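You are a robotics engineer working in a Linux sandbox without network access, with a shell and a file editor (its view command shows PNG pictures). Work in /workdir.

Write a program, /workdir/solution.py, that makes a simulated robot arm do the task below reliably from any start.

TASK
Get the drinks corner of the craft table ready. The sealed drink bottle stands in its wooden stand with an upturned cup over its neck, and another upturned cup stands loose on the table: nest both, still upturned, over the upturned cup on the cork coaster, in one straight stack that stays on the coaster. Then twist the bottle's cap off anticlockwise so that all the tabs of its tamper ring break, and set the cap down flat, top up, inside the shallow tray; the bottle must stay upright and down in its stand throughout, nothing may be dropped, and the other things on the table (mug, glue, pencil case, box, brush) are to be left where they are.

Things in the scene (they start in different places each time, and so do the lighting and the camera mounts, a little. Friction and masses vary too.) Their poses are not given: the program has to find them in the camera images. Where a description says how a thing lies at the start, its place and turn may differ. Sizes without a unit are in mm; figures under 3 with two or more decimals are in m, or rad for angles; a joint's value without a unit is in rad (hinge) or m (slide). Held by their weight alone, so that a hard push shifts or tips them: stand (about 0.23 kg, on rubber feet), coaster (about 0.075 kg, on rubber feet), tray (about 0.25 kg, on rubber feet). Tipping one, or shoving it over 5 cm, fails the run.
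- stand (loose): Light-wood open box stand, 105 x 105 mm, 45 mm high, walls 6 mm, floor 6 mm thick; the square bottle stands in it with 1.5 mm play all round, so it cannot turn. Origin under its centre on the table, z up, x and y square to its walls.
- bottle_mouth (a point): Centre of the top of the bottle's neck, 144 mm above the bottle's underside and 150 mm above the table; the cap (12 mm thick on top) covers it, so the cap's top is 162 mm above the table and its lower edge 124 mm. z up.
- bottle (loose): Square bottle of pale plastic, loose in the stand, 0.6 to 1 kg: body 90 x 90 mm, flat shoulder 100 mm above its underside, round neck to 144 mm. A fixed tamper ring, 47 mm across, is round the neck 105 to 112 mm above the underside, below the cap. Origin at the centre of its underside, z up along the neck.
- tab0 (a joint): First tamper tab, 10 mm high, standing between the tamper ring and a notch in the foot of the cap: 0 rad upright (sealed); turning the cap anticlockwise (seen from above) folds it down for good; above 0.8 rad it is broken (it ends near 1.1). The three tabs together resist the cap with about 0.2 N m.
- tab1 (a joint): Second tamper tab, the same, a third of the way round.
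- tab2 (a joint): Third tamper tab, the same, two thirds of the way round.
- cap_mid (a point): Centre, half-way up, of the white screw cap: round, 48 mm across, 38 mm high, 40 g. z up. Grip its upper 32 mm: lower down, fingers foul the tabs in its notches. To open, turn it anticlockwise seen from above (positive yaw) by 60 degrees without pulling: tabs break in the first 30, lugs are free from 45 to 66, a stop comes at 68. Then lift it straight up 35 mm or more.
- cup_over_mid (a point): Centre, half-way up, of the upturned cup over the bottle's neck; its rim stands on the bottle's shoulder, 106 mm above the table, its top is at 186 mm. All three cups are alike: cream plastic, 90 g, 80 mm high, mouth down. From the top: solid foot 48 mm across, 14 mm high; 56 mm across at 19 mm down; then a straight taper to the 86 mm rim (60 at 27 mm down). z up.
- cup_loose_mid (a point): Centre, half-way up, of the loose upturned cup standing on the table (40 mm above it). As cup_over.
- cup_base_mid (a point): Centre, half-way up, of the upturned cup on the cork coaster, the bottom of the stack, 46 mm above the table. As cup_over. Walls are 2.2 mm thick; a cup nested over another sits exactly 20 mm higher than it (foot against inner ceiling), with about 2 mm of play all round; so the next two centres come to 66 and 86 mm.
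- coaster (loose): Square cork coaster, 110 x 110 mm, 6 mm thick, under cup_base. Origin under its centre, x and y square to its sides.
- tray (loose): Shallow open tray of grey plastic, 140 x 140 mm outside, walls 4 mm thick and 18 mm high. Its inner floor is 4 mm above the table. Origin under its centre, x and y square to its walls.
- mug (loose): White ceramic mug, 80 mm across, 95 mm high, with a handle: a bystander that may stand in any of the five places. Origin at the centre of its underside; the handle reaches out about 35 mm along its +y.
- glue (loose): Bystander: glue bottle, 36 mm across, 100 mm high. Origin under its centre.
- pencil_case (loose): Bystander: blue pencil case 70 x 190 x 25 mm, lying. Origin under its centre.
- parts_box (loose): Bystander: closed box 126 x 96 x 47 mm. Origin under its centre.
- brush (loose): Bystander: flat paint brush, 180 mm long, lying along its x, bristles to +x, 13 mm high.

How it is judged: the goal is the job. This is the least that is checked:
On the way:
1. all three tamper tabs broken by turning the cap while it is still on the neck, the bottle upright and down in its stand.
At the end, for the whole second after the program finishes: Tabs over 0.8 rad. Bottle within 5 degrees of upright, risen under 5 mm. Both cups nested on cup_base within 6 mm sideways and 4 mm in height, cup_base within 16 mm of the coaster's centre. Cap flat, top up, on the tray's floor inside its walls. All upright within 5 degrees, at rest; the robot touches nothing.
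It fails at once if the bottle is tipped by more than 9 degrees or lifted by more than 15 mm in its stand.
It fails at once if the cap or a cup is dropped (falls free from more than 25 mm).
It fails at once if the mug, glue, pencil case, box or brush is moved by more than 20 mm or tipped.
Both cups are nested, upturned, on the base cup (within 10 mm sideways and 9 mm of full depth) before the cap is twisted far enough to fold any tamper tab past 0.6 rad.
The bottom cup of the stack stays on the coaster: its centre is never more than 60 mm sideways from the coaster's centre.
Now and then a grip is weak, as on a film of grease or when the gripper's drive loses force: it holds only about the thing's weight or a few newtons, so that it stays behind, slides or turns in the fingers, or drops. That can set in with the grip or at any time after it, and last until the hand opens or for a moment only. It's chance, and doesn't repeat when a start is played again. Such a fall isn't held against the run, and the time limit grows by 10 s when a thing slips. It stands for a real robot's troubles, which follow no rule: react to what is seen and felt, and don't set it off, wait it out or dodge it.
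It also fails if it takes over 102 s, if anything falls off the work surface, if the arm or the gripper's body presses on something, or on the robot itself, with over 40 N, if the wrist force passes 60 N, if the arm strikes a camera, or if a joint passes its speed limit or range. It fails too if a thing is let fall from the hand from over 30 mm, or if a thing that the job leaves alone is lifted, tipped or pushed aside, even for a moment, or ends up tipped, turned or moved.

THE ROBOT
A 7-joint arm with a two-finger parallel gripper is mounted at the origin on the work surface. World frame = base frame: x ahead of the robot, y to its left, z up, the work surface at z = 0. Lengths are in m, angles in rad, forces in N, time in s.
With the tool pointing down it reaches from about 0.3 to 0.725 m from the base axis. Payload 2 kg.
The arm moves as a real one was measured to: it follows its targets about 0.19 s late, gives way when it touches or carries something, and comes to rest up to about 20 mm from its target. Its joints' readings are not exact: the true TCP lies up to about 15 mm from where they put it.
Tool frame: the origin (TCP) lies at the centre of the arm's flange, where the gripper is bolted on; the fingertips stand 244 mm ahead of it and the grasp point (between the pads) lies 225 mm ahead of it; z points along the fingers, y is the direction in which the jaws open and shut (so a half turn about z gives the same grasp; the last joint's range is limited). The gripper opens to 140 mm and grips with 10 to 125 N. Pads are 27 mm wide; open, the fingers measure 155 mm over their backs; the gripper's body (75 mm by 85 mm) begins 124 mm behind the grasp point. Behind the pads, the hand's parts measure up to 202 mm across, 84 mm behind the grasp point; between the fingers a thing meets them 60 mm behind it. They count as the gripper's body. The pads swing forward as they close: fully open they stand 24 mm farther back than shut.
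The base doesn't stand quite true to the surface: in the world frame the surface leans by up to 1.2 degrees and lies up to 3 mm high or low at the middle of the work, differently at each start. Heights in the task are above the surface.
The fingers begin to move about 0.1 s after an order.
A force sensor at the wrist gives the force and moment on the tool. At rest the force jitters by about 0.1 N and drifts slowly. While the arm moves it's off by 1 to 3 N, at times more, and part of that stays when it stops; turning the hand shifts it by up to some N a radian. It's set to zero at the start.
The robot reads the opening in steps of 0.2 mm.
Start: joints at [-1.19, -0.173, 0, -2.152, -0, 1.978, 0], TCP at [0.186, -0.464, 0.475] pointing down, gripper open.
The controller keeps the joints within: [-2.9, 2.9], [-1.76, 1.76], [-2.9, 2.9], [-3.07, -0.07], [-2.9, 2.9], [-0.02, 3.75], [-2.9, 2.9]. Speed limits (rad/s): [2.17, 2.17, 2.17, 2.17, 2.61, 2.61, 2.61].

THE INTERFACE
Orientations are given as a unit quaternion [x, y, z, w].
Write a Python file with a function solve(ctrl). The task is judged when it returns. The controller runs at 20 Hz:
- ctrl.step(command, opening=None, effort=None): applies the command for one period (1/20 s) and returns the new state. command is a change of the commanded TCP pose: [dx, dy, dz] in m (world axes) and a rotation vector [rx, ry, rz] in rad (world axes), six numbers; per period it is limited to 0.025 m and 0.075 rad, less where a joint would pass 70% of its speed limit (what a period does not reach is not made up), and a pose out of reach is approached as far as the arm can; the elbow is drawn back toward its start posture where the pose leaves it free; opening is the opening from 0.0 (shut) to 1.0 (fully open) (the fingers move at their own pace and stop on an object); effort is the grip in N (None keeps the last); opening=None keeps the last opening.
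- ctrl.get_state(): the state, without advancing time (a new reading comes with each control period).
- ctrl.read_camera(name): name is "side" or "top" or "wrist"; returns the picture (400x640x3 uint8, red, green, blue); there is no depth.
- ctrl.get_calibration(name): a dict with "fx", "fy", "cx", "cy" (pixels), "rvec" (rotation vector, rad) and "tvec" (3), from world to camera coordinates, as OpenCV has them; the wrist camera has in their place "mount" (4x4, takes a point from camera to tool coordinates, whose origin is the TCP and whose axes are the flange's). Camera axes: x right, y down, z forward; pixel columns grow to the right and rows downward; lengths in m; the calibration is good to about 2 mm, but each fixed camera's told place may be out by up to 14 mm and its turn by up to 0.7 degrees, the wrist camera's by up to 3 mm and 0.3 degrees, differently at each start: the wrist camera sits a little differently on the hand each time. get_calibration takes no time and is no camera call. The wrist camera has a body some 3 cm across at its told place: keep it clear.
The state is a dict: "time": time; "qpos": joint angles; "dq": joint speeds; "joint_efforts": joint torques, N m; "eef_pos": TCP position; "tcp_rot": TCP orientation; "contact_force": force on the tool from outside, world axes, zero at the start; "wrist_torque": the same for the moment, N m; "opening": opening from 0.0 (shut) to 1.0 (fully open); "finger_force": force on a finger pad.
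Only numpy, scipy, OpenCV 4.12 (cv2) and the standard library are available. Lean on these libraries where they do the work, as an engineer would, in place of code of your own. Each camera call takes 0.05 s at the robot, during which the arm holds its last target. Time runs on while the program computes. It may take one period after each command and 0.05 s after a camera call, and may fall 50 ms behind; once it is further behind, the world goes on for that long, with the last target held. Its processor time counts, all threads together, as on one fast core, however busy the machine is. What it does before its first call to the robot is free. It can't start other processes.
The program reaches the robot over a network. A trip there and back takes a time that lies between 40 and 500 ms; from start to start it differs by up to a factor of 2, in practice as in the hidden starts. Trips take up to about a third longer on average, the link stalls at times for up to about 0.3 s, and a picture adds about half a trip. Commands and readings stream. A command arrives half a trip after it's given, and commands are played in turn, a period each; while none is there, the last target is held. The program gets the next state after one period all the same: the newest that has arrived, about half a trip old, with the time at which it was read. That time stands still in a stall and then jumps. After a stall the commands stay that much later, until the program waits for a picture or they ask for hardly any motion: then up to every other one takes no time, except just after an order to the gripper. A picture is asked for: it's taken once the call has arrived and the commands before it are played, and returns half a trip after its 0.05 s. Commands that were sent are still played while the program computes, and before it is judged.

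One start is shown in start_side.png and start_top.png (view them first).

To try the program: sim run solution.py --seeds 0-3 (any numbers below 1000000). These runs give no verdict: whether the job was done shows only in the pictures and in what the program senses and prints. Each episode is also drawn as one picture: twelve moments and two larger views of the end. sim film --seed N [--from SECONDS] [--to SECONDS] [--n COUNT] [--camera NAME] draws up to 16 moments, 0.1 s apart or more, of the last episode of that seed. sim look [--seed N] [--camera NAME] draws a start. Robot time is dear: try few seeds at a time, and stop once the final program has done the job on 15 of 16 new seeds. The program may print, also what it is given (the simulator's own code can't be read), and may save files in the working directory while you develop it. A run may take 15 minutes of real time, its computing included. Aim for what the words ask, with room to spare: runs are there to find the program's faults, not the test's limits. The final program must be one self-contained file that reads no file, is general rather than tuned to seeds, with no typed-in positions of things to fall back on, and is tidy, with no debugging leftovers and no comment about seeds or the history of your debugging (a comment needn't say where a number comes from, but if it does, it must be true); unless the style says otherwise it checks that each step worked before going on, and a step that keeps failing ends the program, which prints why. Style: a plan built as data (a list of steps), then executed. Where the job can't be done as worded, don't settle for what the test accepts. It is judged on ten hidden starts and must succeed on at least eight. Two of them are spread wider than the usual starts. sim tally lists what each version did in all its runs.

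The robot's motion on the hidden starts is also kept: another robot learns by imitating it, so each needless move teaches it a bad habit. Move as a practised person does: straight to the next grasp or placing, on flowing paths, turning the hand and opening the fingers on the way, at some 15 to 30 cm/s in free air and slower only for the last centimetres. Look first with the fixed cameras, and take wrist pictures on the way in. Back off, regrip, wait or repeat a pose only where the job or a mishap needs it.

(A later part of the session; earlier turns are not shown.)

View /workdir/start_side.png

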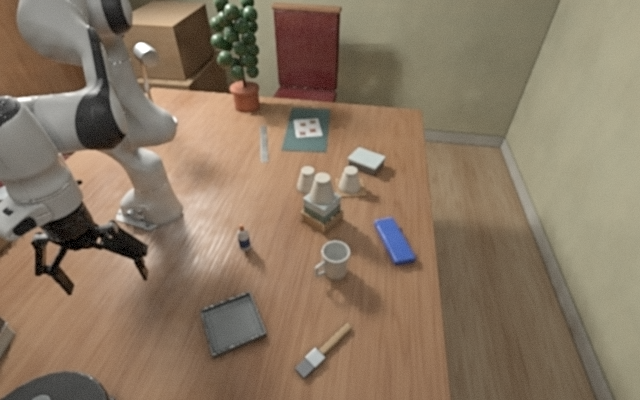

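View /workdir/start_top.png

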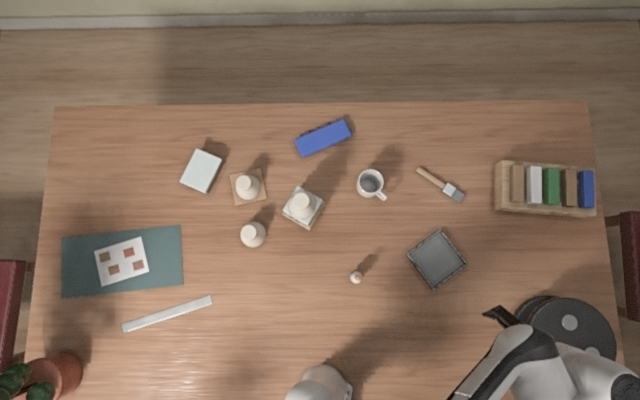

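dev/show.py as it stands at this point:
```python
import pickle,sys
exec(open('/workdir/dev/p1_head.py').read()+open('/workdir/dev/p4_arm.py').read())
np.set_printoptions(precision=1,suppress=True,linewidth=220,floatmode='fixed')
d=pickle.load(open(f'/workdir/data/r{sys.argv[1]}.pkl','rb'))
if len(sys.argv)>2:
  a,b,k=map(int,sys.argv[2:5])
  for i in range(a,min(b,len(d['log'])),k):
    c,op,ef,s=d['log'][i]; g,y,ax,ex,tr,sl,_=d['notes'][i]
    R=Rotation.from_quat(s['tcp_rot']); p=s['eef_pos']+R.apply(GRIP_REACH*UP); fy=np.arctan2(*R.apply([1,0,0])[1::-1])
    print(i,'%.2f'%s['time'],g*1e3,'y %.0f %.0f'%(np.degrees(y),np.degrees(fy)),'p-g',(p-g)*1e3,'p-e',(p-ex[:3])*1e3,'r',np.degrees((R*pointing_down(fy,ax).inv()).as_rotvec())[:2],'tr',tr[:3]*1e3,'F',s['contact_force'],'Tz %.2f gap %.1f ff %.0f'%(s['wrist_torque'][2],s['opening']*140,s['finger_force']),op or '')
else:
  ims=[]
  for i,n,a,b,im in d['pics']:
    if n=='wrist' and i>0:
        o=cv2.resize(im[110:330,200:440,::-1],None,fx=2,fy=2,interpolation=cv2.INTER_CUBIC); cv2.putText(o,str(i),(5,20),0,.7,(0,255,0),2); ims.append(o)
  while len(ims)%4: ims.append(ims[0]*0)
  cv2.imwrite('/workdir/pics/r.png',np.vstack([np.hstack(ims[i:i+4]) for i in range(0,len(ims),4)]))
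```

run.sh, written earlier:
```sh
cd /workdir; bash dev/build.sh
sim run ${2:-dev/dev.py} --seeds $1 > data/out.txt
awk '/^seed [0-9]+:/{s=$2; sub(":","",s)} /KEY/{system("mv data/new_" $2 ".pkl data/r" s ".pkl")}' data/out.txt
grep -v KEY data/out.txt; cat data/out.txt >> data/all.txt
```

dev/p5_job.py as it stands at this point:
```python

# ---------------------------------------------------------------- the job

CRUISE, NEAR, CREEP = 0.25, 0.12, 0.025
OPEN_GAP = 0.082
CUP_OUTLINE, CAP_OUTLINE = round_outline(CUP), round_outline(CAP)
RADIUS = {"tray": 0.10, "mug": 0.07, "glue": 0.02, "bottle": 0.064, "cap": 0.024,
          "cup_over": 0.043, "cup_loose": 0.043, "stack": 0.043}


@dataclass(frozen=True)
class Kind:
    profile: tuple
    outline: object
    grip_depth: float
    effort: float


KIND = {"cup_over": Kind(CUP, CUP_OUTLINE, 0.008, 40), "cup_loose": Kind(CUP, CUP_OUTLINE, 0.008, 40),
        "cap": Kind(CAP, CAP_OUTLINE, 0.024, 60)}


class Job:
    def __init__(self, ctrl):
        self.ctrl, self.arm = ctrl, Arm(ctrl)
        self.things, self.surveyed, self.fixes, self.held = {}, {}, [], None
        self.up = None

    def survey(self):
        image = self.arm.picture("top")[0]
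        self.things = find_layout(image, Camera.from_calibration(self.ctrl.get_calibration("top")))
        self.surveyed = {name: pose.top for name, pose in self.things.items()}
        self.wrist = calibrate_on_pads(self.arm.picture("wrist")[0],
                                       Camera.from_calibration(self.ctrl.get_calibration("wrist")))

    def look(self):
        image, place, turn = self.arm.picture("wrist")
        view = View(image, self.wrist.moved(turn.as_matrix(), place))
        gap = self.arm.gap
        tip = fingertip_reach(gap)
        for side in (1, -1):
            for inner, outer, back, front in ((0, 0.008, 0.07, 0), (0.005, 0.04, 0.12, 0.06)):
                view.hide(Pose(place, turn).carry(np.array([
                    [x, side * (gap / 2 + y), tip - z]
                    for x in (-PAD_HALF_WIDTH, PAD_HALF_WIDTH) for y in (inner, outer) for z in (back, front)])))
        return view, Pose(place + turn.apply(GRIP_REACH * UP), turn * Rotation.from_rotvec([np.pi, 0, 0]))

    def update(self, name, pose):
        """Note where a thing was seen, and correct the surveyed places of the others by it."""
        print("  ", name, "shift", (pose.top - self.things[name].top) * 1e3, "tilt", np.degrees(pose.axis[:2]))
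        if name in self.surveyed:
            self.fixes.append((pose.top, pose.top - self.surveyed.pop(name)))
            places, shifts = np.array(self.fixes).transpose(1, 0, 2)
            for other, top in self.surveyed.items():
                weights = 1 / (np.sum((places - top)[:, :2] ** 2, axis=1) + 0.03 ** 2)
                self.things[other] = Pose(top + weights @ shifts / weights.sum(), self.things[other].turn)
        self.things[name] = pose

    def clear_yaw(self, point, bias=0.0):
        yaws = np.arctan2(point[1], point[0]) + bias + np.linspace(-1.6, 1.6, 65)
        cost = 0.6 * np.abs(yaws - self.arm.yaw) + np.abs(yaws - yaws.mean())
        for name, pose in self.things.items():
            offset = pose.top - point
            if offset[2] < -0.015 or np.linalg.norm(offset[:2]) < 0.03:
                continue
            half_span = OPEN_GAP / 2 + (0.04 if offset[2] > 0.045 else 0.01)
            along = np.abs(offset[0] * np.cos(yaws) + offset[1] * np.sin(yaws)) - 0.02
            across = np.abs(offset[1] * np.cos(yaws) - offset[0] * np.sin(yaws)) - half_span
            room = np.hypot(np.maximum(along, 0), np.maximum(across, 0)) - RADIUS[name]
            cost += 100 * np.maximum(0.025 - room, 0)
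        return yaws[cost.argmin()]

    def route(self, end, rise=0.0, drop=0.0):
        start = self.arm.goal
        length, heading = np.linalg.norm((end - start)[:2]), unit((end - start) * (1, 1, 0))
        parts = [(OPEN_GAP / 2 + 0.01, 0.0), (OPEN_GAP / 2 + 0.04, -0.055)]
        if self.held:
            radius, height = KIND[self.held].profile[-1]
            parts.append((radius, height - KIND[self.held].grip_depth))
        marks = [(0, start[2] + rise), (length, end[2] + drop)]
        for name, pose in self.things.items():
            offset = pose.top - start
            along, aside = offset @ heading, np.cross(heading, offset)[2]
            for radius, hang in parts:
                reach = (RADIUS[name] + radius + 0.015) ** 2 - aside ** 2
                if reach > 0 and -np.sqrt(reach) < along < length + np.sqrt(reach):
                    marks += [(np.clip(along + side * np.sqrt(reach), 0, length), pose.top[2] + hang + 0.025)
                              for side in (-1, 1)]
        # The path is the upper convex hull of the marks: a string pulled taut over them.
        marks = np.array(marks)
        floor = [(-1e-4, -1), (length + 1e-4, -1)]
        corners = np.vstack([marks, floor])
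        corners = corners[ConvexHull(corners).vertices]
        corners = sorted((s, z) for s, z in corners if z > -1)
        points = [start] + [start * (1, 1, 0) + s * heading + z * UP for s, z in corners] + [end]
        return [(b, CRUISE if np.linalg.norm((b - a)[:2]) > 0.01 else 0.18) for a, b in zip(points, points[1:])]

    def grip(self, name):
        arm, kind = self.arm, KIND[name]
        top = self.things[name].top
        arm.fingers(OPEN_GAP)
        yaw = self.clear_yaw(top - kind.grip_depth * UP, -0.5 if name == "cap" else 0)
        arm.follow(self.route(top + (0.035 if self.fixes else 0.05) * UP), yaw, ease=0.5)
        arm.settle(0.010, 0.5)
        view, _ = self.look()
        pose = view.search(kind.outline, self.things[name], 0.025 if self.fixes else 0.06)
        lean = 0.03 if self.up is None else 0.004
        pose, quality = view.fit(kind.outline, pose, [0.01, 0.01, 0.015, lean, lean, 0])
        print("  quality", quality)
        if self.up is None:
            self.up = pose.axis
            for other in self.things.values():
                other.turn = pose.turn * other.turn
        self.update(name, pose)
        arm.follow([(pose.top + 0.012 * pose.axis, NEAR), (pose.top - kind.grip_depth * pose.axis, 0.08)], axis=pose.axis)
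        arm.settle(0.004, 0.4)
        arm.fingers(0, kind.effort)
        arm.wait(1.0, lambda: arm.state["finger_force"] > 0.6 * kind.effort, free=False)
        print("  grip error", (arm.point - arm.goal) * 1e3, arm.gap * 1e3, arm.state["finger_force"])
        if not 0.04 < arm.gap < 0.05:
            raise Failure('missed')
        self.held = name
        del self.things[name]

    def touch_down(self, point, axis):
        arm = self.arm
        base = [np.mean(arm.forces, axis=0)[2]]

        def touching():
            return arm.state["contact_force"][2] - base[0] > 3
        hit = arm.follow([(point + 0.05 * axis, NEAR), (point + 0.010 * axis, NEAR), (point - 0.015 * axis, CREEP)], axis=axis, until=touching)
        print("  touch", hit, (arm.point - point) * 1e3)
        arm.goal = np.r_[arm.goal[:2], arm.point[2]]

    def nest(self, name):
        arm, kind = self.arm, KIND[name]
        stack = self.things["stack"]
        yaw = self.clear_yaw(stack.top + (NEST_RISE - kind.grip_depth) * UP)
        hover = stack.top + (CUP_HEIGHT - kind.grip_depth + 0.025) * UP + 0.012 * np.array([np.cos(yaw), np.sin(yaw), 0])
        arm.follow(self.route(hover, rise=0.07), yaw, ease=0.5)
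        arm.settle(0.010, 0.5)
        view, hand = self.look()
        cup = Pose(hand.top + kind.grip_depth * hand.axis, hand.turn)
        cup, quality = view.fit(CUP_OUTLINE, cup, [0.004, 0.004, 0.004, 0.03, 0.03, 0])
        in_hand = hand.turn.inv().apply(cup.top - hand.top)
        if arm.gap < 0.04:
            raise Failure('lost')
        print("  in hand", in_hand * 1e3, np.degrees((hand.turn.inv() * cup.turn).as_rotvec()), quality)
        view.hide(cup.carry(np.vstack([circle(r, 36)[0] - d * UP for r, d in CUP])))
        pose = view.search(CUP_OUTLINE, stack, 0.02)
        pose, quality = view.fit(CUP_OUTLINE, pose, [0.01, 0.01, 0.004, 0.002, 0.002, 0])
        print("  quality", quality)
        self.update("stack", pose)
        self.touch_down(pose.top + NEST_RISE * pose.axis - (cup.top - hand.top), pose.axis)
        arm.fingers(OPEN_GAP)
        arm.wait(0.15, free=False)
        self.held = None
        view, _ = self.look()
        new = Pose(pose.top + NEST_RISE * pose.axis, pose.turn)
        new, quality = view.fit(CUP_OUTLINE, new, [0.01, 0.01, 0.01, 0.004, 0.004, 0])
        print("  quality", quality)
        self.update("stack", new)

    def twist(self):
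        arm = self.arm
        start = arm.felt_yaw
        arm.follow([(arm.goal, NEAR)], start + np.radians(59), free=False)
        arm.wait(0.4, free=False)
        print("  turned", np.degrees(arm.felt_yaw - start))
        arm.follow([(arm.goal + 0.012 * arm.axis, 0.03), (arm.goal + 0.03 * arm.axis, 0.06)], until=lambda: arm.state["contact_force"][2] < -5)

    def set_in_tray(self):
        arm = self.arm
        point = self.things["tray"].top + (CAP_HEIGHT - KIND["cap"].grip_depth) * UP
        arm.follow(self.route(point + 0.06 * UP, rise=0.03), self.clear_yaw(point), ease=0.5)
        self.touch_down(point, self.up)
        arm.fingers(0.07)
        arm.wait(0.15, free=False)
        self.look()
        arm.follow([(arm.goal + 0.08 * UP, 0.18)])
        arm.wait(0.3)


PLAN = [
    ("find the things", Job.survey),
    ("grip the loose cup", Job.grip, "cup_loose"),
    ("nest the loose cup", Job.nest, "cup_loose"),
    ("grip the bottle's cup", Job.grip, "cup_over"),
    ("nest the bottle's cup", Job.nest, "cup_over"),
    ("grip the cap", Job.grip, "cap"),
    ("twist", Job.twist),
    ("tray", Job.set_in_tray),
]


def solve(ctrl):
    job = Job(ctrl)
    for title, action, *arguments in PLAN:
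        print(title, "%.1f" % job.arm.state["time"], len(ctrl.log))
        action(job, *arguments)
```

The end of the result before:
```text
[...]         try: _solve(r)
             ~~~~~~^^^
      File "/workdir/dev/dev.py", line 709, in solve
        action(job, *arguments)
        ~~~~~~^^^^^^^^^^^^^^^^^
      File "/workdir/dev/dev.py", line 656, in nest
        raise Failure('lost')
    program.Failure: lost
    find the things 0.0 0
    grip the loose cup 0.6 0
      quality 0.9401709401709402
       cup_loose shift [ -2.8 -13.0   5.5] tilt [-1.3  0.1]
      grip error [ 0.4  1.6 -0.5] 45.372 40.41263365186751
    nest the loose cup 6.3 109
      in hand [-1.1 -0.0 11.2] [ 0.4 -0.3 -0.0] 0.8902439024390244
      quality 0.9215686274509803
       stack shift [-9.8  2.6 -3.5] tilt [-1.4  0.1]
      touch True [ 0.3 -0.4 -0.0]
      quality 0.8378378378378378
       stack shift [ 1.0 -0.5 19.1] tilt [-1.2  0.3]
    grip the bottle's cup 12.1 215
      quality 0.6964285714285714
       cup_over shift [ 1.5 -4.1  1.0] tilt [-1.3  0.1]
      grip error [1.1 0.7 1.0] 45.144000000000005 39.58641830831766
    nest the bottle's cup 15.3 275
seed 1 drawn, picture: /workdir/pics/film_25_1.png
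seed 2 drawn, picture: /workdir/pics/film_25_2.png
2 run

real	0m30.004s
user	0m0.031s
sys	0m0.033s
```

```bash
cd /workdir; python3 dev/show.py 1 76 150 2 | cut -c 1-200; python3 dev/show.py 2 264 330 2 | cut -c 1-200; sim film --seed 2 --from 14.8 --to 17.5 --n 16
```

View /workdir/pics/film_25_1.png

View /workdir/pics/film_25_2.png

```text
76 4.74 [ 614.4 -203.5   79.6] y -15 -16 p-g [ 0.1 -1.2  6.1] p-e [ 0.2 -1.8  1.7] r [ 0.3 -0.2] tr [-0.6  0.1 -1.3] F [ 1.3  1.4 -0.2] Tz 0.03 gap 82.1 ff 0 
78 4.83 [ 614.4 -203.5   79.6] y -15 -15 p-g [ 0.9 -0.3  1.7] p-e [ 0.9 -0.5  0.0] r [ 0.3 -0.2] tr [-0.6  0.2 -1.3] F [ 1.0  1.6 -0.0] Tz 0.03 gap 82.1 ff 0 
80 4.96 [ 614.4 -203.5   79.6] y -15 -15 p-g [ 1.8  1.7 -0.5] p-e [ 1.8  1.7 -1.1] r [ 0.3 -0.1] tr [-0.6  0.2 -1.3] F [ 0.7  1.3 -0.3] Tz 0.02 gap 82.1 ff 0 
82 5.03 [ 614.4 -203.5   79.6] y -15 -15 p-g [ 2.1  2.1 -0.5] p-e [ 2.1  2.1 -0.7] r [ 0.3 -0.2] tr [-0.6  0.2 -1.3] F [0.9 1.4 0.2] Tz 0.03 gap 82.1 ff 0 
84 5.14 [ 614.4 -203.5   79.6] y -15 -15 p-g [ 2.2  1.8 -0.6] p-e [ 2.2  1.8 -0.7] r [ 0.2 -0.2] tr [-0.6  0.2 -1.3] F [1.0 1.4 0.3] Tz 0.03 gap 67.9 ff 0 
86 5.26 [ 614.4 -203.5   79.6] y -15 -15 p-g [ 2.7  1.3 -0.0] p-e [ 2.7  1.3 -0.1] r [ 0.0 -0.2] tr [-0.6  0.2 -1.3] F [0.8 1.4 0.2] Tz 0.05 gap 44.9 ff 40 
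88 5.35 [ 614.4 -203.5   80.3] y -15 -15 p-g [ 2.3  0.8 -0.8] p-e [ 2.3  0.7 -0.1] r [-0.1 -0.2] tr [-0.6  0.2 -1.3] F [0.4 1.8 0.4] Tz 0.01 gap 44.9 ff 40 
90 5.43 [ 614.4 -203.5   84.7] y -15 -15 p-g [ 2.3  0.7 -5.4] p-e [ 2.3  0.7 -0.2] r [-0.1 -0.2] tr [-0.6  0.2 -1.3] F [1.0 1.8 0.9] Tz 0.04 gap 44.9 ff 40 
92 5.55 [ 614.4 -203.5   95.3] y -14 -15 p-g [  2.1   0.4 -16.2] p-e [ 2.1  0.4 -0.5] r [-0.2 -0.1] tr [-0.6  0.2 -1.3] F [1.2 1.7 0.3] Tz 0.03 gap 47.2 ff 8 
94 5.64 [ 614.4 -203.4  111.2] y -13 -15 p-g [  2.0   0.3 -32.1] p-e [ 2.0  0.4 -1.6] r [-0.3 -0.1] tr [-0.6  0.2 -1.3] F [ 1.0  1.9 -0.2] Tz 0.03 gap 47.2 ff 8 
96 5.75 [ 614.6 -202.7  129.2] y -12 -15 p-g [  1.8  -0.6 -49.5] p-e [ 2.0  0.2 -5.4] r [-0.3 -0.1] tr [-0.7  0.1 -1.3] F [ 0.9  2.1 -1.0] Tz 0.02 gap 47.2 ff 7 
98 5.85 [ 615.5 -198.9  148.1] y -11 -14 p-g [  0.7  -4.6 -64.5] p-e [  1.7  -0.0 -11.0] r [-0.2  0.0] tr [-0.8  0.1 -1.3] F [ 0.6  1.7 -1.9] Tz 0.01 gap 47.2 ff 6 
100 5.95 [ 617.4 -190.7  168.0] y -9 -13 p-g [ -1.1 -12.9 -74.0] p-e [  1.8  -0.2 -14.8] r [-0.2  0.2] tr [-0.9  0.1 -1.3] F [ 0.1  1.9 -2.0] Tz 0.03 gap 32.1 ff 0 
102 6.06 [ 620.2 -178.8  188.6] y -8 -12 p-g [ -3.1 -24.5 -76.2] p-e [  2.4  -0.9 -13.2] r [-0.1  0.2] tr [-0.9  0.1 -1.3] F [ 1.3  1.1 -0.4] Tz 0.04 gap 0.2 ff 0 
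104 6.14 [ 623.3 -165.7  209.6] y -7 -11 p-g [ -5.4 -36.0 -80.1] p-e [  2.3  -2.9 -14.3] r [-0.0  0.1] tr [-1.0  0.1 -1.3] F [ 0.9  1.7 -0.4] Tz 0.03 gap 0.0 ff 0 
106 6.26 [ 626.3 -152.5  230.6] y -6 -10 p-g [ -7.4 -43.7 -75.7] p-e [ 1.7 -4.8 -8.5] r [-0.0 -0.0] tr [-1.1  0.1 -1.3] F [0.7 1.7 0.2] Tz 0.04 gap 0.0 ff 0 
108 6.36 [ 629.4 -139.2  251.5] y -4 -9 p-g [ -8.8 -47.9 -75.0] p-e [ 0.9 -6.4 -7.2] r [-0.1 -0.1] tr [-1.2  0.1 -1.3] F [ 0.5  1.6 -0.5] Tz 0.04 gap 0.0 ff 0 
110 6.46 [ 632.8 -124.9  270.3] y -3 -8 p-g [ -9.7 -49.9 -72.5] p-e [ 0.5 -6.3 -6.7] r [-0.1 -0.1] tr [-1.2  0.1 -1.3] F [ 0.8  1.3 -0.8] Tz 0.03 gap 0.0 ff 0 
112 6.54 [ 636.8 -107.5  283.4] y -2 -7 p-g [-11.4 -55.7 -67.9] p-e [-0.1 -7.6 -9.9] r [-0.2 -0.1] tr [-1.2  0.1 -1.3] F [ 0.7  2.4 -0.4] Tz 0.04 gap 0.0 ff 0 
114 6.65 [641.8 -86.3 289.3] y -1 -5 p-g [-13.1 -61.4 -51.1] p-e [ 0.0 -5.3 -7.9] r [-0.2 -0.1] tr [-1.2  0.2 -1.3] F [ 0.7  1.5 -0.2] Tz 0.05 gap 0.0 ff 0 
116 6.76 [647.3 -62.6 290.3] y 1 -4 p-g [-15.1 -69.7 -30.1] p-e [ 0.1 -4.4 -4.5] r [-0.2 -0.1] tr [-1.3  0.2 -1.3] F [0.9 1.4 0.7] Tz 0.03 gap 0.0 ff 0 
118 6.84 [652.9 -38.7 288.3] y 2 -3 p-g [-17.8 -81.3 -13.6] p-e [-1.0 -9.3 -3.5] r [-0.2 -0.2] tr [-1.3  0.2 -1.3] F [ 0.7  1.9 -0.5] Tz 0.05 gap 0.0 ff 0 
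120 6.96 [658.3 -15.6 282.9] y 3 -1 p-g [-19.4 -83.7   6.1] p-e [-1.9 -8.9  3.3] r [-0.2 -0.4] tr [-1.3  0.2 -1.3] F [-0.0  1.6  1.2] Tz 0.04 gap 0.0 ff 0 
122 7.06 [663.5   6.9 274.1] y 4 -0 p-g [-20.8 -83.7  20.6] p-e [-3.4 -9.0  6.4] r [-0.1 -0.5] tr [-1.3  0.2 -1.4] F [0.1 1.1 0.7] Tz 0.04 gap 0.0 ff 0 
124 7.15 [668.7  29.0 263.7] y 6 1 p-g [-20.0 -83.3  30.8] p-e [-2.9 -9.8  7.1] r [-0.0 -0.7] tr [-1.3  0.2 -1.5] F [1.2 2.8 1.5] Tz 0.05 gap 0.0 ff 0 
126 7.25 [673.8  51.0 253.1] y 7 2 p-g [-22.3 -80.9  35.0] p-e [-5.4 -8.4  5.3] r [-0.0 -0.3] tr [-1.3  0.1 -1.6] F [ 0.2  1.8 -0.0] Tz 0.04 gap 0.0 ff 0 
128 7.34 [679.0  73.0 242.5] y 8 4 p-g [-24.3 -81.3  37.6] p-e [-7.5 -9.3  4.9] r [-0.1 -0.2] tr [-1.2  0.1 -1.6] F [0.1 2.0 0.4] Tz 0.05 gap 0.0 ff 0 
130 7.42 [684.1  95.1 231.9] y 10 5 p-g [-26.0 -84.6  39.9] p-e [ -9.3 -12.8   6.0] r [-0.2 -0.1] tr [-1.1  0.1 -1.6] F [0.4 2.0 0.2] Tz 0.05 gap 0.0 ff 0 
132 7.54 [689.2 117.1 221.2] y 11 6 p-g [-26.2 -81.5  37.7] p-e [-9.4 -9.8  3.4] r [-0.2  0.0] tr [-1.0  0.1 -1.6] F [-0.0  2.0  0.1] Tz 0.05 gap 0.0 ff 0 
134 7.62 [694.4 139.0 210.7] y 12 7 p-g [-27.4 -85.8  39.1] p-e [-10.7 -14.3   4.7] r [-0.2  0.1] tr [-0.9  0.0 -1.6] F [ 0.2  1.7 -0.2] Tz 0.05 gap 0.0 ff 0 
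136 7.76 [699.0 158.9 201.1] y 13 9 p-g [-25.6 -77.3  34.7] p-e [-9.4 -7.9  1.3] r [-0.2  0.2] tr [-0.8  0.0 -1.5] F [0.5 1.0 0.9] Tz 0.05 gap 0.0 ff 0 
138 7.85 [702.3 172.9 194.4] y 14 10 p-g [-22.6 -71.1  33.4] p-e [-8.3 -9.8  3.8] r [-0.2  0.2] tr [-0.7  0.0 -1.5] F [-0.1  2.8  0.1] Tz 0.05 gap 0.0 ff 0 
140 7.94 [703.8 179.3 191.2] y 14 11 p-g [-17.1 -57.0  28.3] p-e [ -6.3 -11.0   6.1] r [-0.1  0.1] tr [-0.6  0.0 -1.5] F [1.4 2.0 1.3] Tz 0.04 gap 0.0 ff 0 
142 8.05 [704.1 180.7 190.6] y 14 13 p-g [-10.3 -34.4  18.1] p-e [-3.8 -6.6  4.7] r [0.1 0.1] tr [-0.5 -0.0 -1.5] F [-0.0  3.5 -0.6] Tz 0.05 gap 0.0 ff 0 
144 8.15 [704.1 180.8 190.6] y 14 14 p-g [ -5.4 -15.1   8.3] p-e [-2.3 -1.6  1.9] r [0.1 0.1] tr [-0.5 -0.0 -1.5] F [ 1.1  3.1 -0.1] Tz 0.05 gap 0.0 ff 0 
264 14.79 [543.9 -60.3 182.0] y -6 -6 p-g [0.5 1.4 8.6] p-e [0.7 1.2 0.3] r [ 0.2 -0.1] tr [-1.8 -0.7 -0.5] F [-0.6  0.2 -0.4] Tz -0.00 gap 82.1 ff 0 
266 14.89 [543.9 -60.3 182.0] y -6 -6 p-g [0.3 1.0 2.8] p-e [ 0.4  0.9 -0.7] r [0.2 0.1] tr [-1.8 -0.8 -0.5] F [ 0.1  0.6 -0.5] Tz 0.01 gap 82.1 ff 0 
268 14.99 [543.9 -60.3 182.0] y -6 -6 p-g [0.4 0.8 0.5] p-e [ 0.4  0.8 -0.7] r [0.2 0.2] tr [-1.8 -0.8 -0.5] F [-0.0  0.5 -0.2] Tz -0.00 gap 82.1 ff 0 
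270 15.10 [543.9 -60.3 182.0] y -6 -6 p-g [0.6 0.8 0.4] p-e [ 0.6  0.8 -0.0] r [0.2 0.2] tr [-1.8 -0.8 -0.5] F [-0.3  0.9  0.1] Tz -0.00 gap 82.1 ff 0 
272 15.19 [543.9 -60.3 182.0] y -6 -6 p-g [0.7 0.9 0.5] p-e [0.7 0.9 0.3] r [0.2 0.2] tr [-1.8 -0.8 -0.5] F [-0.3  0.7 -0.2] Tz -0.01 gap 63.8 ff 0 
274 15.30 [543.9 -60.3 182.0] y -6 -6 p-g [1.1 0.7 1.0] p-e [1.1 0.7 0.9] r [0.2 0.1] tr [-1.8 -0.8 -0.5] F [-0.5  1.0 -0.2] Tz -0.01 gap 45.1 ff 40 
276 15.41 [543.9 -60.3 182.7] y -6 -6 p-g [1.2 0.7 0.2] p-e [1.2 0.7 0.9] r [0.2 0.1] tr [-1.8 -0.8 -0.5] F [0.1 0.8 0.2] Tz -0.00 gap 45.1 ff 40 
278 15.51 [543.9 -60.3 187.2] y -6 -6 p-g [ 1.2  0.8 -4.2] p-e [1.2 0.8 1.0] r [0.2 0.1] tr [-1.8 -0.8 -0.5] F [-0.1  1.0 -0.4] Tz -0.00 gap 44.9 ff 40 
280 15.60 [543.9 -60.3 197.8] y -7 -6 p-g [  1.1   0.7 -14.9] p-e [1.1 0.7 0.9] r [0.2 0.1] tr [-1.8 -0.8 -0.5] F [-0.4  0.8 -0.1] Tz -0.01 gap 47.2 ff 9 
282 15.71 [543.9 -60.3 213.6] y -9 -6 p-g [  1.2   0.7 -30.5] p-e [ 1.2  0.7 -0.0] r [0.2 0.1] tr [-1.8 -0.8 -0.5] F [-0.1  0.9 -0.8] Tz 0.00 gap 47.2 ff 9 
284 15.80 [543.8 -60.5 231.4] y -10 -6 p-g [  0.9   0.7 -46.4] p-e [ 0.8  0.5 -2.6] r [0.2 0.3] tr [-1.9 -0.8 -0.5] F [-0.1  1.1 -1.4] Tz -0.00 gap 47.2 ff 8 
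286 15.91 [543.1 -63.4 247.2] y -12 -8 p-g [  1.3   3.4 -54.2] p-e [ 0.6  0.3 -4.0] r [0.2 0.5] tr [-1.9 -0.8 -0.5] F [ 0.2  1.2 -1.6] Tz -0.00 gap 47.2 ff 3 
288 16.01 [540.7 -73.4 257.8] y -13 -9 p-g [  4.3  13.0 -50.1] p-e [ 1.2 -0.1 -3.5] r [0.2 0.6] tr [-1.9 -0.9 -0.5] F [ 0.1 -0.1 -0.9] Tz -0.01 gap 9.3 ff 0 
290 16.10 [536.3 -91.7 262.2] y -15 -10 p-g [  9.4  30.7 -37.3] p-e [ 1.9 -0.3 -2.6] r [0.1 0.4] tr [-2.0 -0.9 -0.5] F [-0.1  1.5 -0.2] Tz 0.00 gap 0.0 ff 0 
292 16.21 [ 530.7 -114.8  262.0] y -17 -12 p-g [ 14.7  50.2 -17.2] p-e [ 2.4 -0.6  2.3] r [0.1 0.1] tr [-2.0 -0.8 -0.5] F [0.8 1.1 0.3] Tz -0.00 gap 0.0 ff 0 
294 16.31 [ 525.1 -138.0  258.0] y -18 -13 p-g [18.6 64.8  0.2] p-e [2.9 0.1 4.8] r [ 0.0 -0.3] tr [-2.1 -0.9 -0.5] F [0.8 2.1 2.2] Tz 0.02 gap 0.0 ff 0 
296 16.40 [ 519.7 -160.2  249.9] y -20 -14 p-g [21.2 73.5 14.6] p-e [4.1 2.8 5.3] r [-0.0 -0.8] tr [-2.2 -0.9 -0.6] F [1.2 1.4 0.9] Tz 0.02 gap 0.0 ff 0 
298 16.51 [ 514.5 -181.7  238.6] y -21 -16 p-g [21.1 72.0 27.5] p-e [3.9 0.7 5.7] r [ 0.0 -0.9] tr [-2.3 -0.9 -0.8] F [0.5 0.5 1.1] Tz 0.01 gap 0.0 ff 0 
300 16.61 [ 509.5 -202.7  226.5] y -23 -18 p-g [18.7 68.5 35.8] p-e [ 1.7 -1.7  4.8] r [ 0.1 -0.7] tr [-2.4 -0.8 -0.9] F [0.3 0.6 0.5] Tz -0.00 gap 0.0 ff 0 
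302 16.70 [ 504.9 -221.5  215.5] y -24 -19 p-g [16.3 64.9 40.1] p-e [ 0.1 -2.0  5.2] r [ 0.1 -0.8] tr [-2.4 -0.8 -1.0] F [-0.6  0.0  0.7] Tz 0.00 gap 0.0 ff 0 
304 16.79 [ 501.8 -234.4  208.0] y -25 -21 p-g [12.7 57.4 38.6] p-e [-1.3 -0.9  6.2] r [ 0.1 -0.8] tr [-2.4 -0.8 -1.1] F [-0.7 -0.3  0.3] Tz 0.00 gap 0.0 ff 0 
306 16.79 [ 500.4 -240.1  204.7] y -26 -21 p-g [14.1 63.0 41.9] p-e [ 3.7 20.1 17.5] r [ 0.1 -0.8] tr [-2.3 -0.7 -1.2] F [-0.7 -0.3  0.3] Tz 0.00 gap 0.0 ff 0 
308 17.01 [ 500.2 -241.1  204.1] y -26 -24 p-g [ 4.1 22.3 15.8] p-e [-2.1 -3.2  1.2] r [-0.0 -0.3] tr [-2.3 -0.7 -1.3] F [ 0.6 -1.1 -1.0] Tz -0.02 gap 0.0 ff 0 
310 17.12 [ 500.2 -241.2  204.1] y -26 -25 p-g [ 1.5 11.4  7.0] p-e [-1.4 -0.6  0.0] r [-0.0  0.0] tr [-2.3 -0.6 -1.3] F [ 0.0  0.5 -0.7] Tz -0.01 gap 0.0 ff 0 
312 17.19 [ 500.2 -241.2  204.1] y -26 -25 p-g [0.9 7.4 3.5] p-e [-0.2  2.7  0.8] r [-0.0  0.1] tr [-2.2 -0.6 -1.3] F [-0.1 -0.0 -0.4] Tz -0.01 gap 0.0 ff 0 
picture: /workdir/pics/part_0_2.png
```

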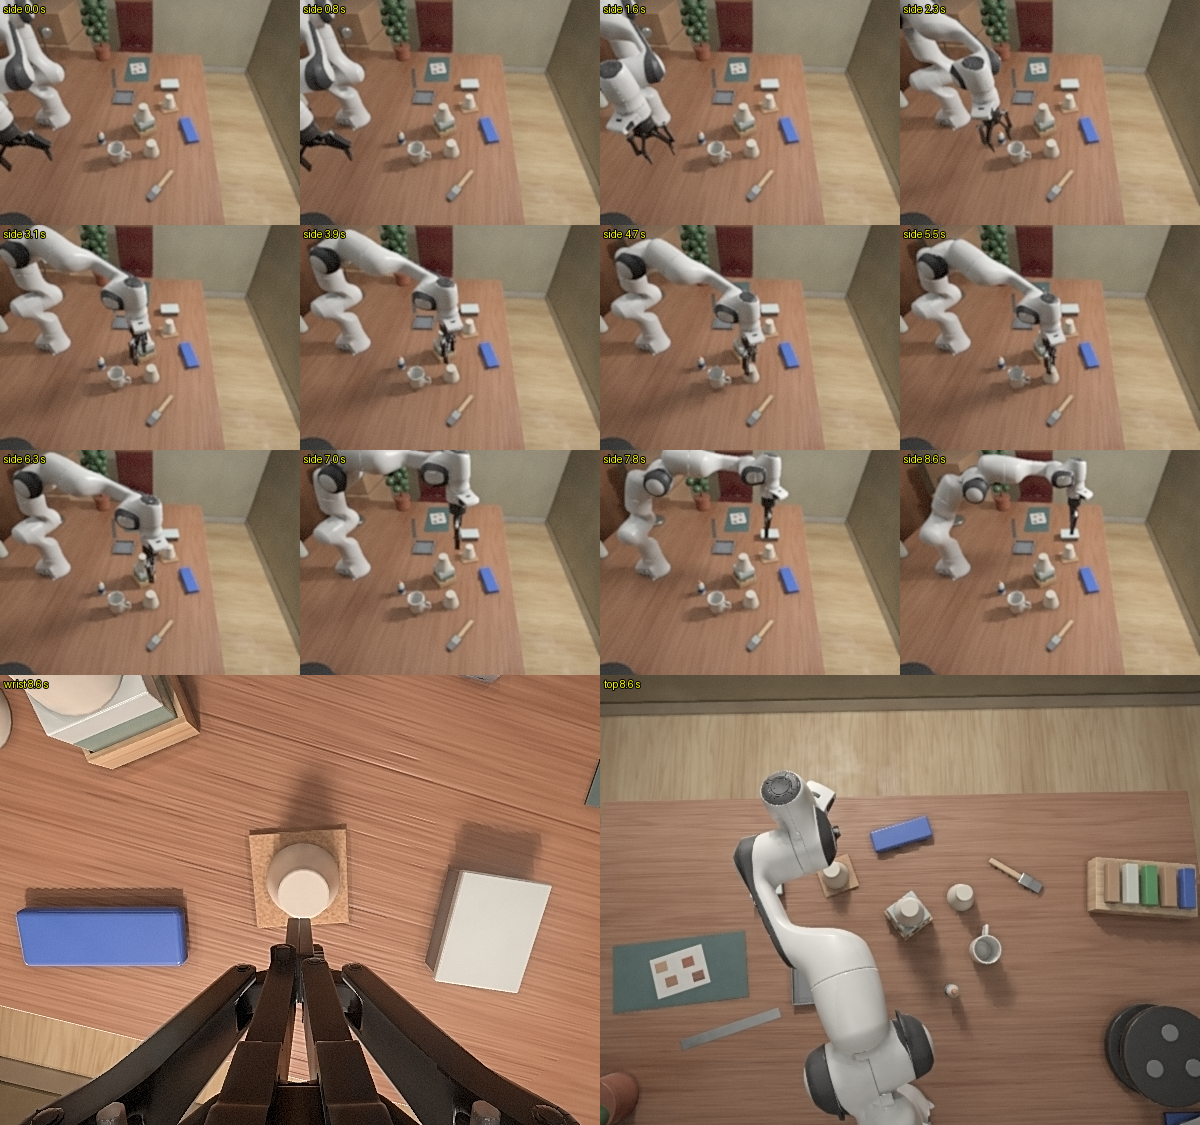

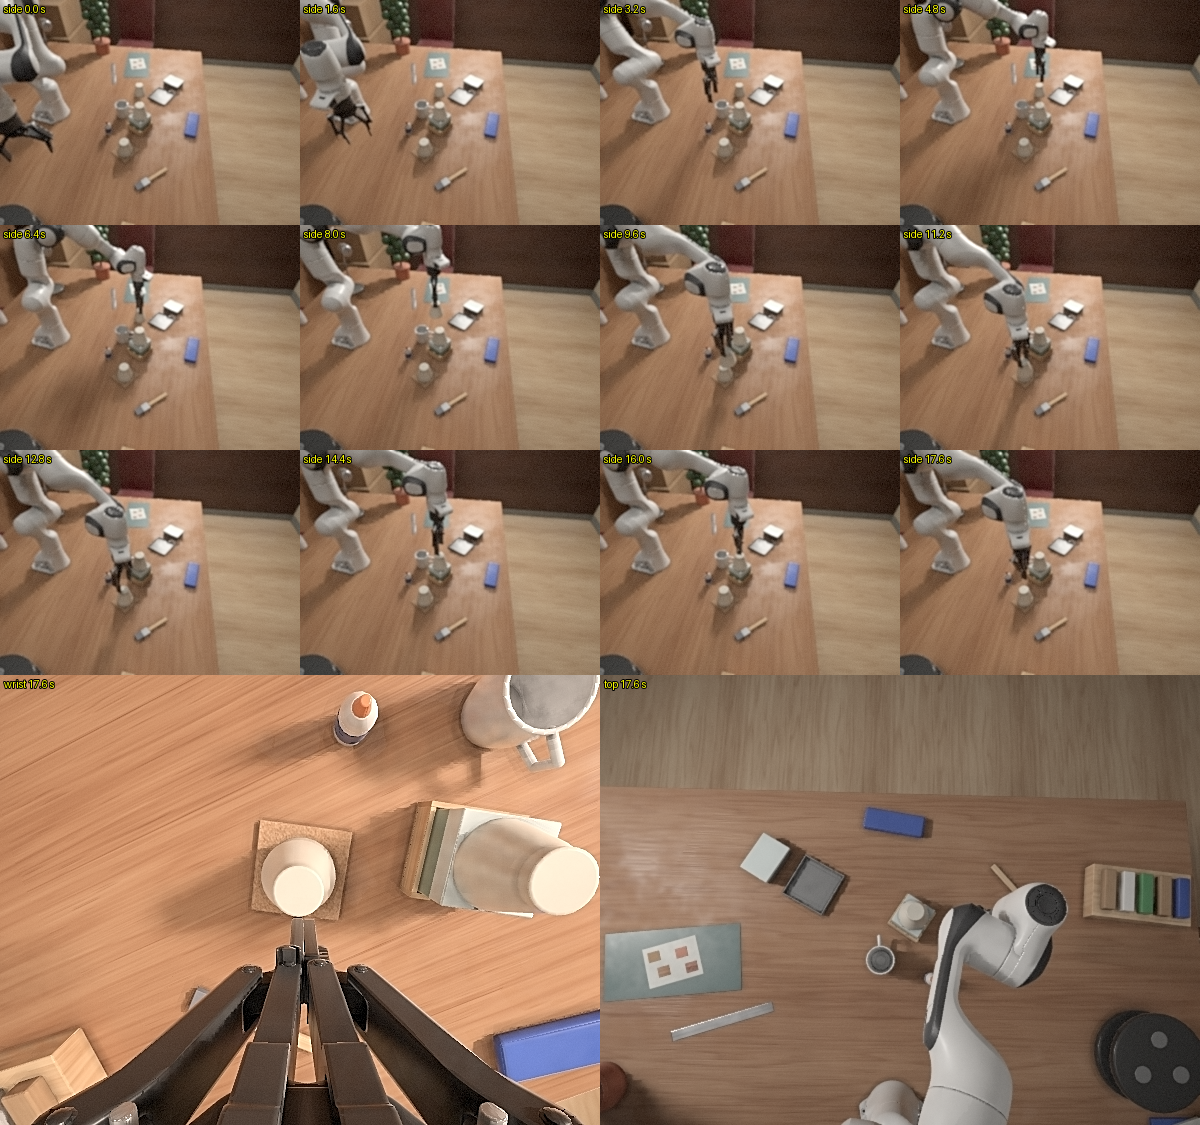

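```bash
cd /workdir; python3 - <<'E'
s=open('/workdir/dev/p5_job.py').read()
s=s.replace('''    def touch_down(''','''    def weak(self):
        return self.arm.state["finger_force"] < 20 or self.arm.gap < 0.04

    def carry(self, legs, yaw):
        arm = self.arm
        if arm.follow(legs, yaw, ease=0.5, until=self.weak):
            print("  WEAK at", len(self.ctrl.log), (arm.point - self.source.top) * 1e3)
            arm.fingers(0, 125)
            arm.wait(0.6, lambda: arm.gap < 0.04)
            print("  after squeeze", arm.gap, arm.state["finger_force"])
            if not self.weak():
                arm.follow(legs[-2:], yaw, ease=0.5)
                return
            if arm.gap > 0.04:
                arm.follow([(self.source.top - KIND[self.held].grip_depth * UP, 0.1)], until=lambda: arm.gap < 0.04)
            arm.fingers(OPEN_GAP)
            arm.wait(0.3)
            self.things[self.held], self.held = self.source, None
            raise Failure("slipped")

    def touch_down(''')
s=s.replace("        del self.things[name]\n","        self.source = self.things.pop(name)\n")
s=s.replace("arm.follow(self.route(hover, rise=0.07), yaw, ease=0.5)","self.carry(self.route(hover, rise=0.07), yaw)")
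s=s.replace("arm.follow(self.route(point + 0.06 * UP, rise=0.03), self.clear_yaw(point), ease=0.5)","self.carry(self.route(point + 0.06 * UP, rise=0.03), self.clear_yaw(point))\n        arm.settle(0.01, 0.5)\n        self.look()")
s=s.replace("        print(\"  quality\", quality)\n        if self.up","        print(\"  quality\", quality)\n        if quality < 0.4:\n            raise RuntimeError('not seen')\n        if self.up")
s=s[:s.index("def solve")]+'''def solve(ctrl):
    job = Job(ctrl)
    index, tries = 0, 0
    while index < len(PLAN) and tries < 4:
        title, action, *arguments = PLAN[index]
        print(title, "%.1f" % job.arm.state["time"], len(ctrl.log))
        try:
            action(job, *arguments)
            index += 1
        except Failure as f:
            print("FAIL", f)
            if str(f) != "slipped" or index > 5:
                return
            index -= 1
            tries += 1
'''
open('/workdir/dev/p5_job.py','w').write(s)
E
time bash dev/run.sh 1-4
```

```text
seed 1: ran (32.81 s, 0.15 s of it while the program computed)
  peaks (forces smoothed over 0.04 s; joint_speed as a share of its limit): {'wrist_N': 7.62, 'joint_speed': 0.46}
  printed:
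    find the things 0.0 0
    grip the loose cup 0.6 0
      quality 1.0
       cup_loose shift [ 11.4 -38.2   7.8] tilt [0.2 1.7]
      grip error [2.7 1.3 0.0] 44.916000000000004 39.584623128175735
    nest the loose cup 5.2 87
      in hand [ 0.2 -0.3  5.5] [0.0 1.1 0.0] 0.8554216867469879
      quality 0.9565217391304348
       stack shift [7.6 2.1 0.1] tilt [0.2 1.7]
      touch True [ 0.4  1.7 -3.0]
      quality 0.8363636363636363
       stack shift [-0.3  1.1 18.1] tilt [0.3 1.5]
    grip the bottle's cup 10.6 182
      quality 0.7043478260869566
       cup_over shift [ 1.0 11.1 -1.9] tilt [0.3 1.6]
      grip error [ 0.0  1.2 -0.2] 45.144000000000005 39.55645468086004
    nest the bottle's cup 14.3 251
      in hand [ 0.6 -0.4  7.4] [0.2 0.1 0.0] 0.8690476190476191
      quality 1.0
       stack shift [-0.3 -2.4 -0.1] tilt [0.3 1.5]
      touch True [-0.5  0.3 -1.7]
      quality 0.8018018018018018
       stack shift [-0.5 -0.3 20.0] tilt [0.4 1.4]
    grip the cap 18.9 331
      quality 0.6979166666666666
       cap shift [ 0.5  1.3 -2.9] tilt [0.1 1.7]
      grip error [-0.7 -0.1 -0.4] 45.372 59.83731995793706
    twist 22.7 401
      turned 58.46250125385943
    tray 25.7 461
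      touch True [-0.5 -0.0 -1.7]
seed 2: ran (31.93 s, 0.16 s of it while the program computed)
  peaks (forces smoothed over 0.04 s; joint_speed as a share of its limit): {'wrist_N': 6.14, 'joint_speed': 0.35}
  printed:
    find the things 0.0 0
    grip the loose cup 0.6 0
      quality 0.9401709401709402
       cup_loose shift [ -2.8 -12.5   5.4] tilt [-1.4  0.1]
      grip error [ 0.6  1.5 -0.0] 45.372 39.58181586116552
    nest the loose cup 6.2 108
      in hand [-1.5 -0.1 11.4] [ 0.5 -0.2 -0.0] 0.8658536585365854
      quality 0.9285714285714286
       stack shift [-9.1  2.9 -2.3] tilt [-1.4  0.1]
      touch True [ 0.4 -0.4 -1.0]
      quality 0.8468468468468469
       stack shift [ 1.2 -0.4 17.3] tilt [-1.3  0.3]
    grip the bottle's cup 11.9 213
      quality 0.7232142857142857
       cup_over shift [ 0.8 -4.8  0.6] tilt [-1.3  0.1]
      grip error [1.1 0.7 0.8] 44.916000000000004 39.58366010338068
    nest the bottle's cup 15.2 273
      in hand [-1.3  0.1  9.0] [-0.2 -0.2  0.0] 0.8780487804878049
      quality 0.8787878787878788
       stack shift [-1.7  1.1 -0.6] tilt [-1.3  0.3]
      touch True [-0.9 -0.4  3.2]
      quality 0.8108108108108109
       stack shift [ 0.2 -0.6 21.4] tilt [-1.1  0.4]
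    grip the cap 18.9 339
      quality 0.6875
       cap shift [ 0.6 -1.7 -3.1] tilt [-1.4  0.1]
      grip error [1.9 0.6 1.6] 45.144000000000005 59.38855057056571
    twist 22.4 403
      turned 58.81595191663601
    tray 25.4 463
      touch True [-1.1 -1.2  4.7]
seed 3: ran (30.19 s, 0.15 s of it while the program computed)
  peaks (forces smoothed over 0.04 s; joint_speed as a share of its limit): {'wrist_N': 7.46, 'joint_speed': 0.4}
  printed:
    find the things 0.0 0
    grip the loose cup 0.5 0
      quality 0.9487179487179487
       cup_loose shift [-0.8 -4.2  0.1] tilt [-1.8  1.4]
      grip error [2.0 0.0 0.7] 44.916000000000004 40.5130772665143
    nest the loose cup 4.3 71
      in hand [-1.6 -0.1  8.1] [-0.0  0.3  0.0] 0.9036144578313253
      quality 0.9696969696969697
       stack shift [-0.1 -0.9  0.8] tilt [-1.8  1.4]
      touch True [-0.3  1.8  2.4]
      quality 0.7727272727272727
       stack shift [-0.2  2.6 21.7] tilt [-1.9  1.2]
    grip the bottle's cup 8.0 134
      quality 0.7232142857142857
       cup_over shift [7.3 1.4 4.0] tilt [-1.8  1.3]
      grip error [ 0.9  1.8 -0.7] 45.144000000000005 39.57209603860974
    nest the bottle's cup 11.8 206
      in hand [-2.5 -0.1 11.6] [ 0.4 -1.3 -0.0] 0.8658536585365854
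      quality 0.9696969696969697
       stack shift [ 0.8  1.8 -0.6] tilt [-1.9  1.2]
      touch True [-0.2 -0.1  1.1]
      quality 0.7477477477477478
       stack shift [-0.1 -0.0 21.7] tilt [-1.9  1.1]
    grip the cap 16.9 293
      quality 0.6979166666666666
       cap shift [-0.9  0.4  4.2] tilt [-1.9  1.3]
      grip error [0.8 3.3 0.3] 44.916000000000004 59.559697616041376
    twist 20.8 367
      turned 58.56248308790214
    tray 23.8 427
      touch True [-0.5 -0.2 -2.3]
seed 4: ran (32.31 s, 0.15 s of it while the program computed)
  peaks (forces smoothed over 0.04 s; joint_speed as a share of its limit): {'wrist_N': 4.9, 'joint_speed': 0.36}
  printed:
    find the things 0.0 0
    grip the loose cup 0.6 0
      quality 0.9369369369369369
       cup_loose shift [ 14.5 -14.7   6.8] tilt [-0.6  1.6]
      grip error [2.0 1.3 0.2] 45.144000000000005 39.588526133447886
    nest the loose cup 5.7 97
      in hand [-1.9  1.1  8.5] [-0.0 -0.3 -0.0] 0.927710843373494
      quality 0.9117647058823529
       stack shift [-3.0  2.2 -0.2] tilt [-0.6  1.6]
      touch True [ 0.8 -0.0  4.2]
      quality 0.7090909090909091
       stack shift [ 1.2  0.5 25.8] tilt [-0.4  1.7]
    grip the bottle's cup 11.3 193
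      quality 0.8660714285714286
       cup_over shift [ 4.7 -5.3 -0.1] tilt [-0.5  1.7]
      grip error [2.1 0.3 1.2] 45.144000000000005 39.56253536045551
    nest the bottle's cup 14.8 258
      in hand [-3.0  0.2 11.2] [ 0.0 -0.2 -0.0] 0.7926829268292683
      quality 0.9285714285714286
       stack shift [-0.4  0.1 -0.1] tilt [-0.4  1.8]
      touch True [ 0.6 -0.7  0.2]
      quality 0.8125
       stack shift [ 1.9 -0.3 18.0] tilt [-0.2  1.8]
    grip the cap 19.2 333
      quality 0.8333333333333334
       cap shift [ 0.0 -2.4 -0.5] tilt [-0.7  1.6]
      grip error [1.9 0.8 2.2] 45.828 41.03167251432751
    twist 22.7 398
      turned 58.61014356898762
    tray 25.7 458
      touch True [-0.9 -1.3  0.9]
seed 1 drawn, picture: /workdir/pics/film_29_1.png
seed 2 drawn, picture: /workdir/pics/film_29_2.png
seed 3 drawn, picture: /workdir/pics/film_29_3.png
seed 4 drawn, picture: /workdir/pics/film_29_4.png
4 run

real	0m47.790s
user	0m0.050s
sys	0m0.015s
```

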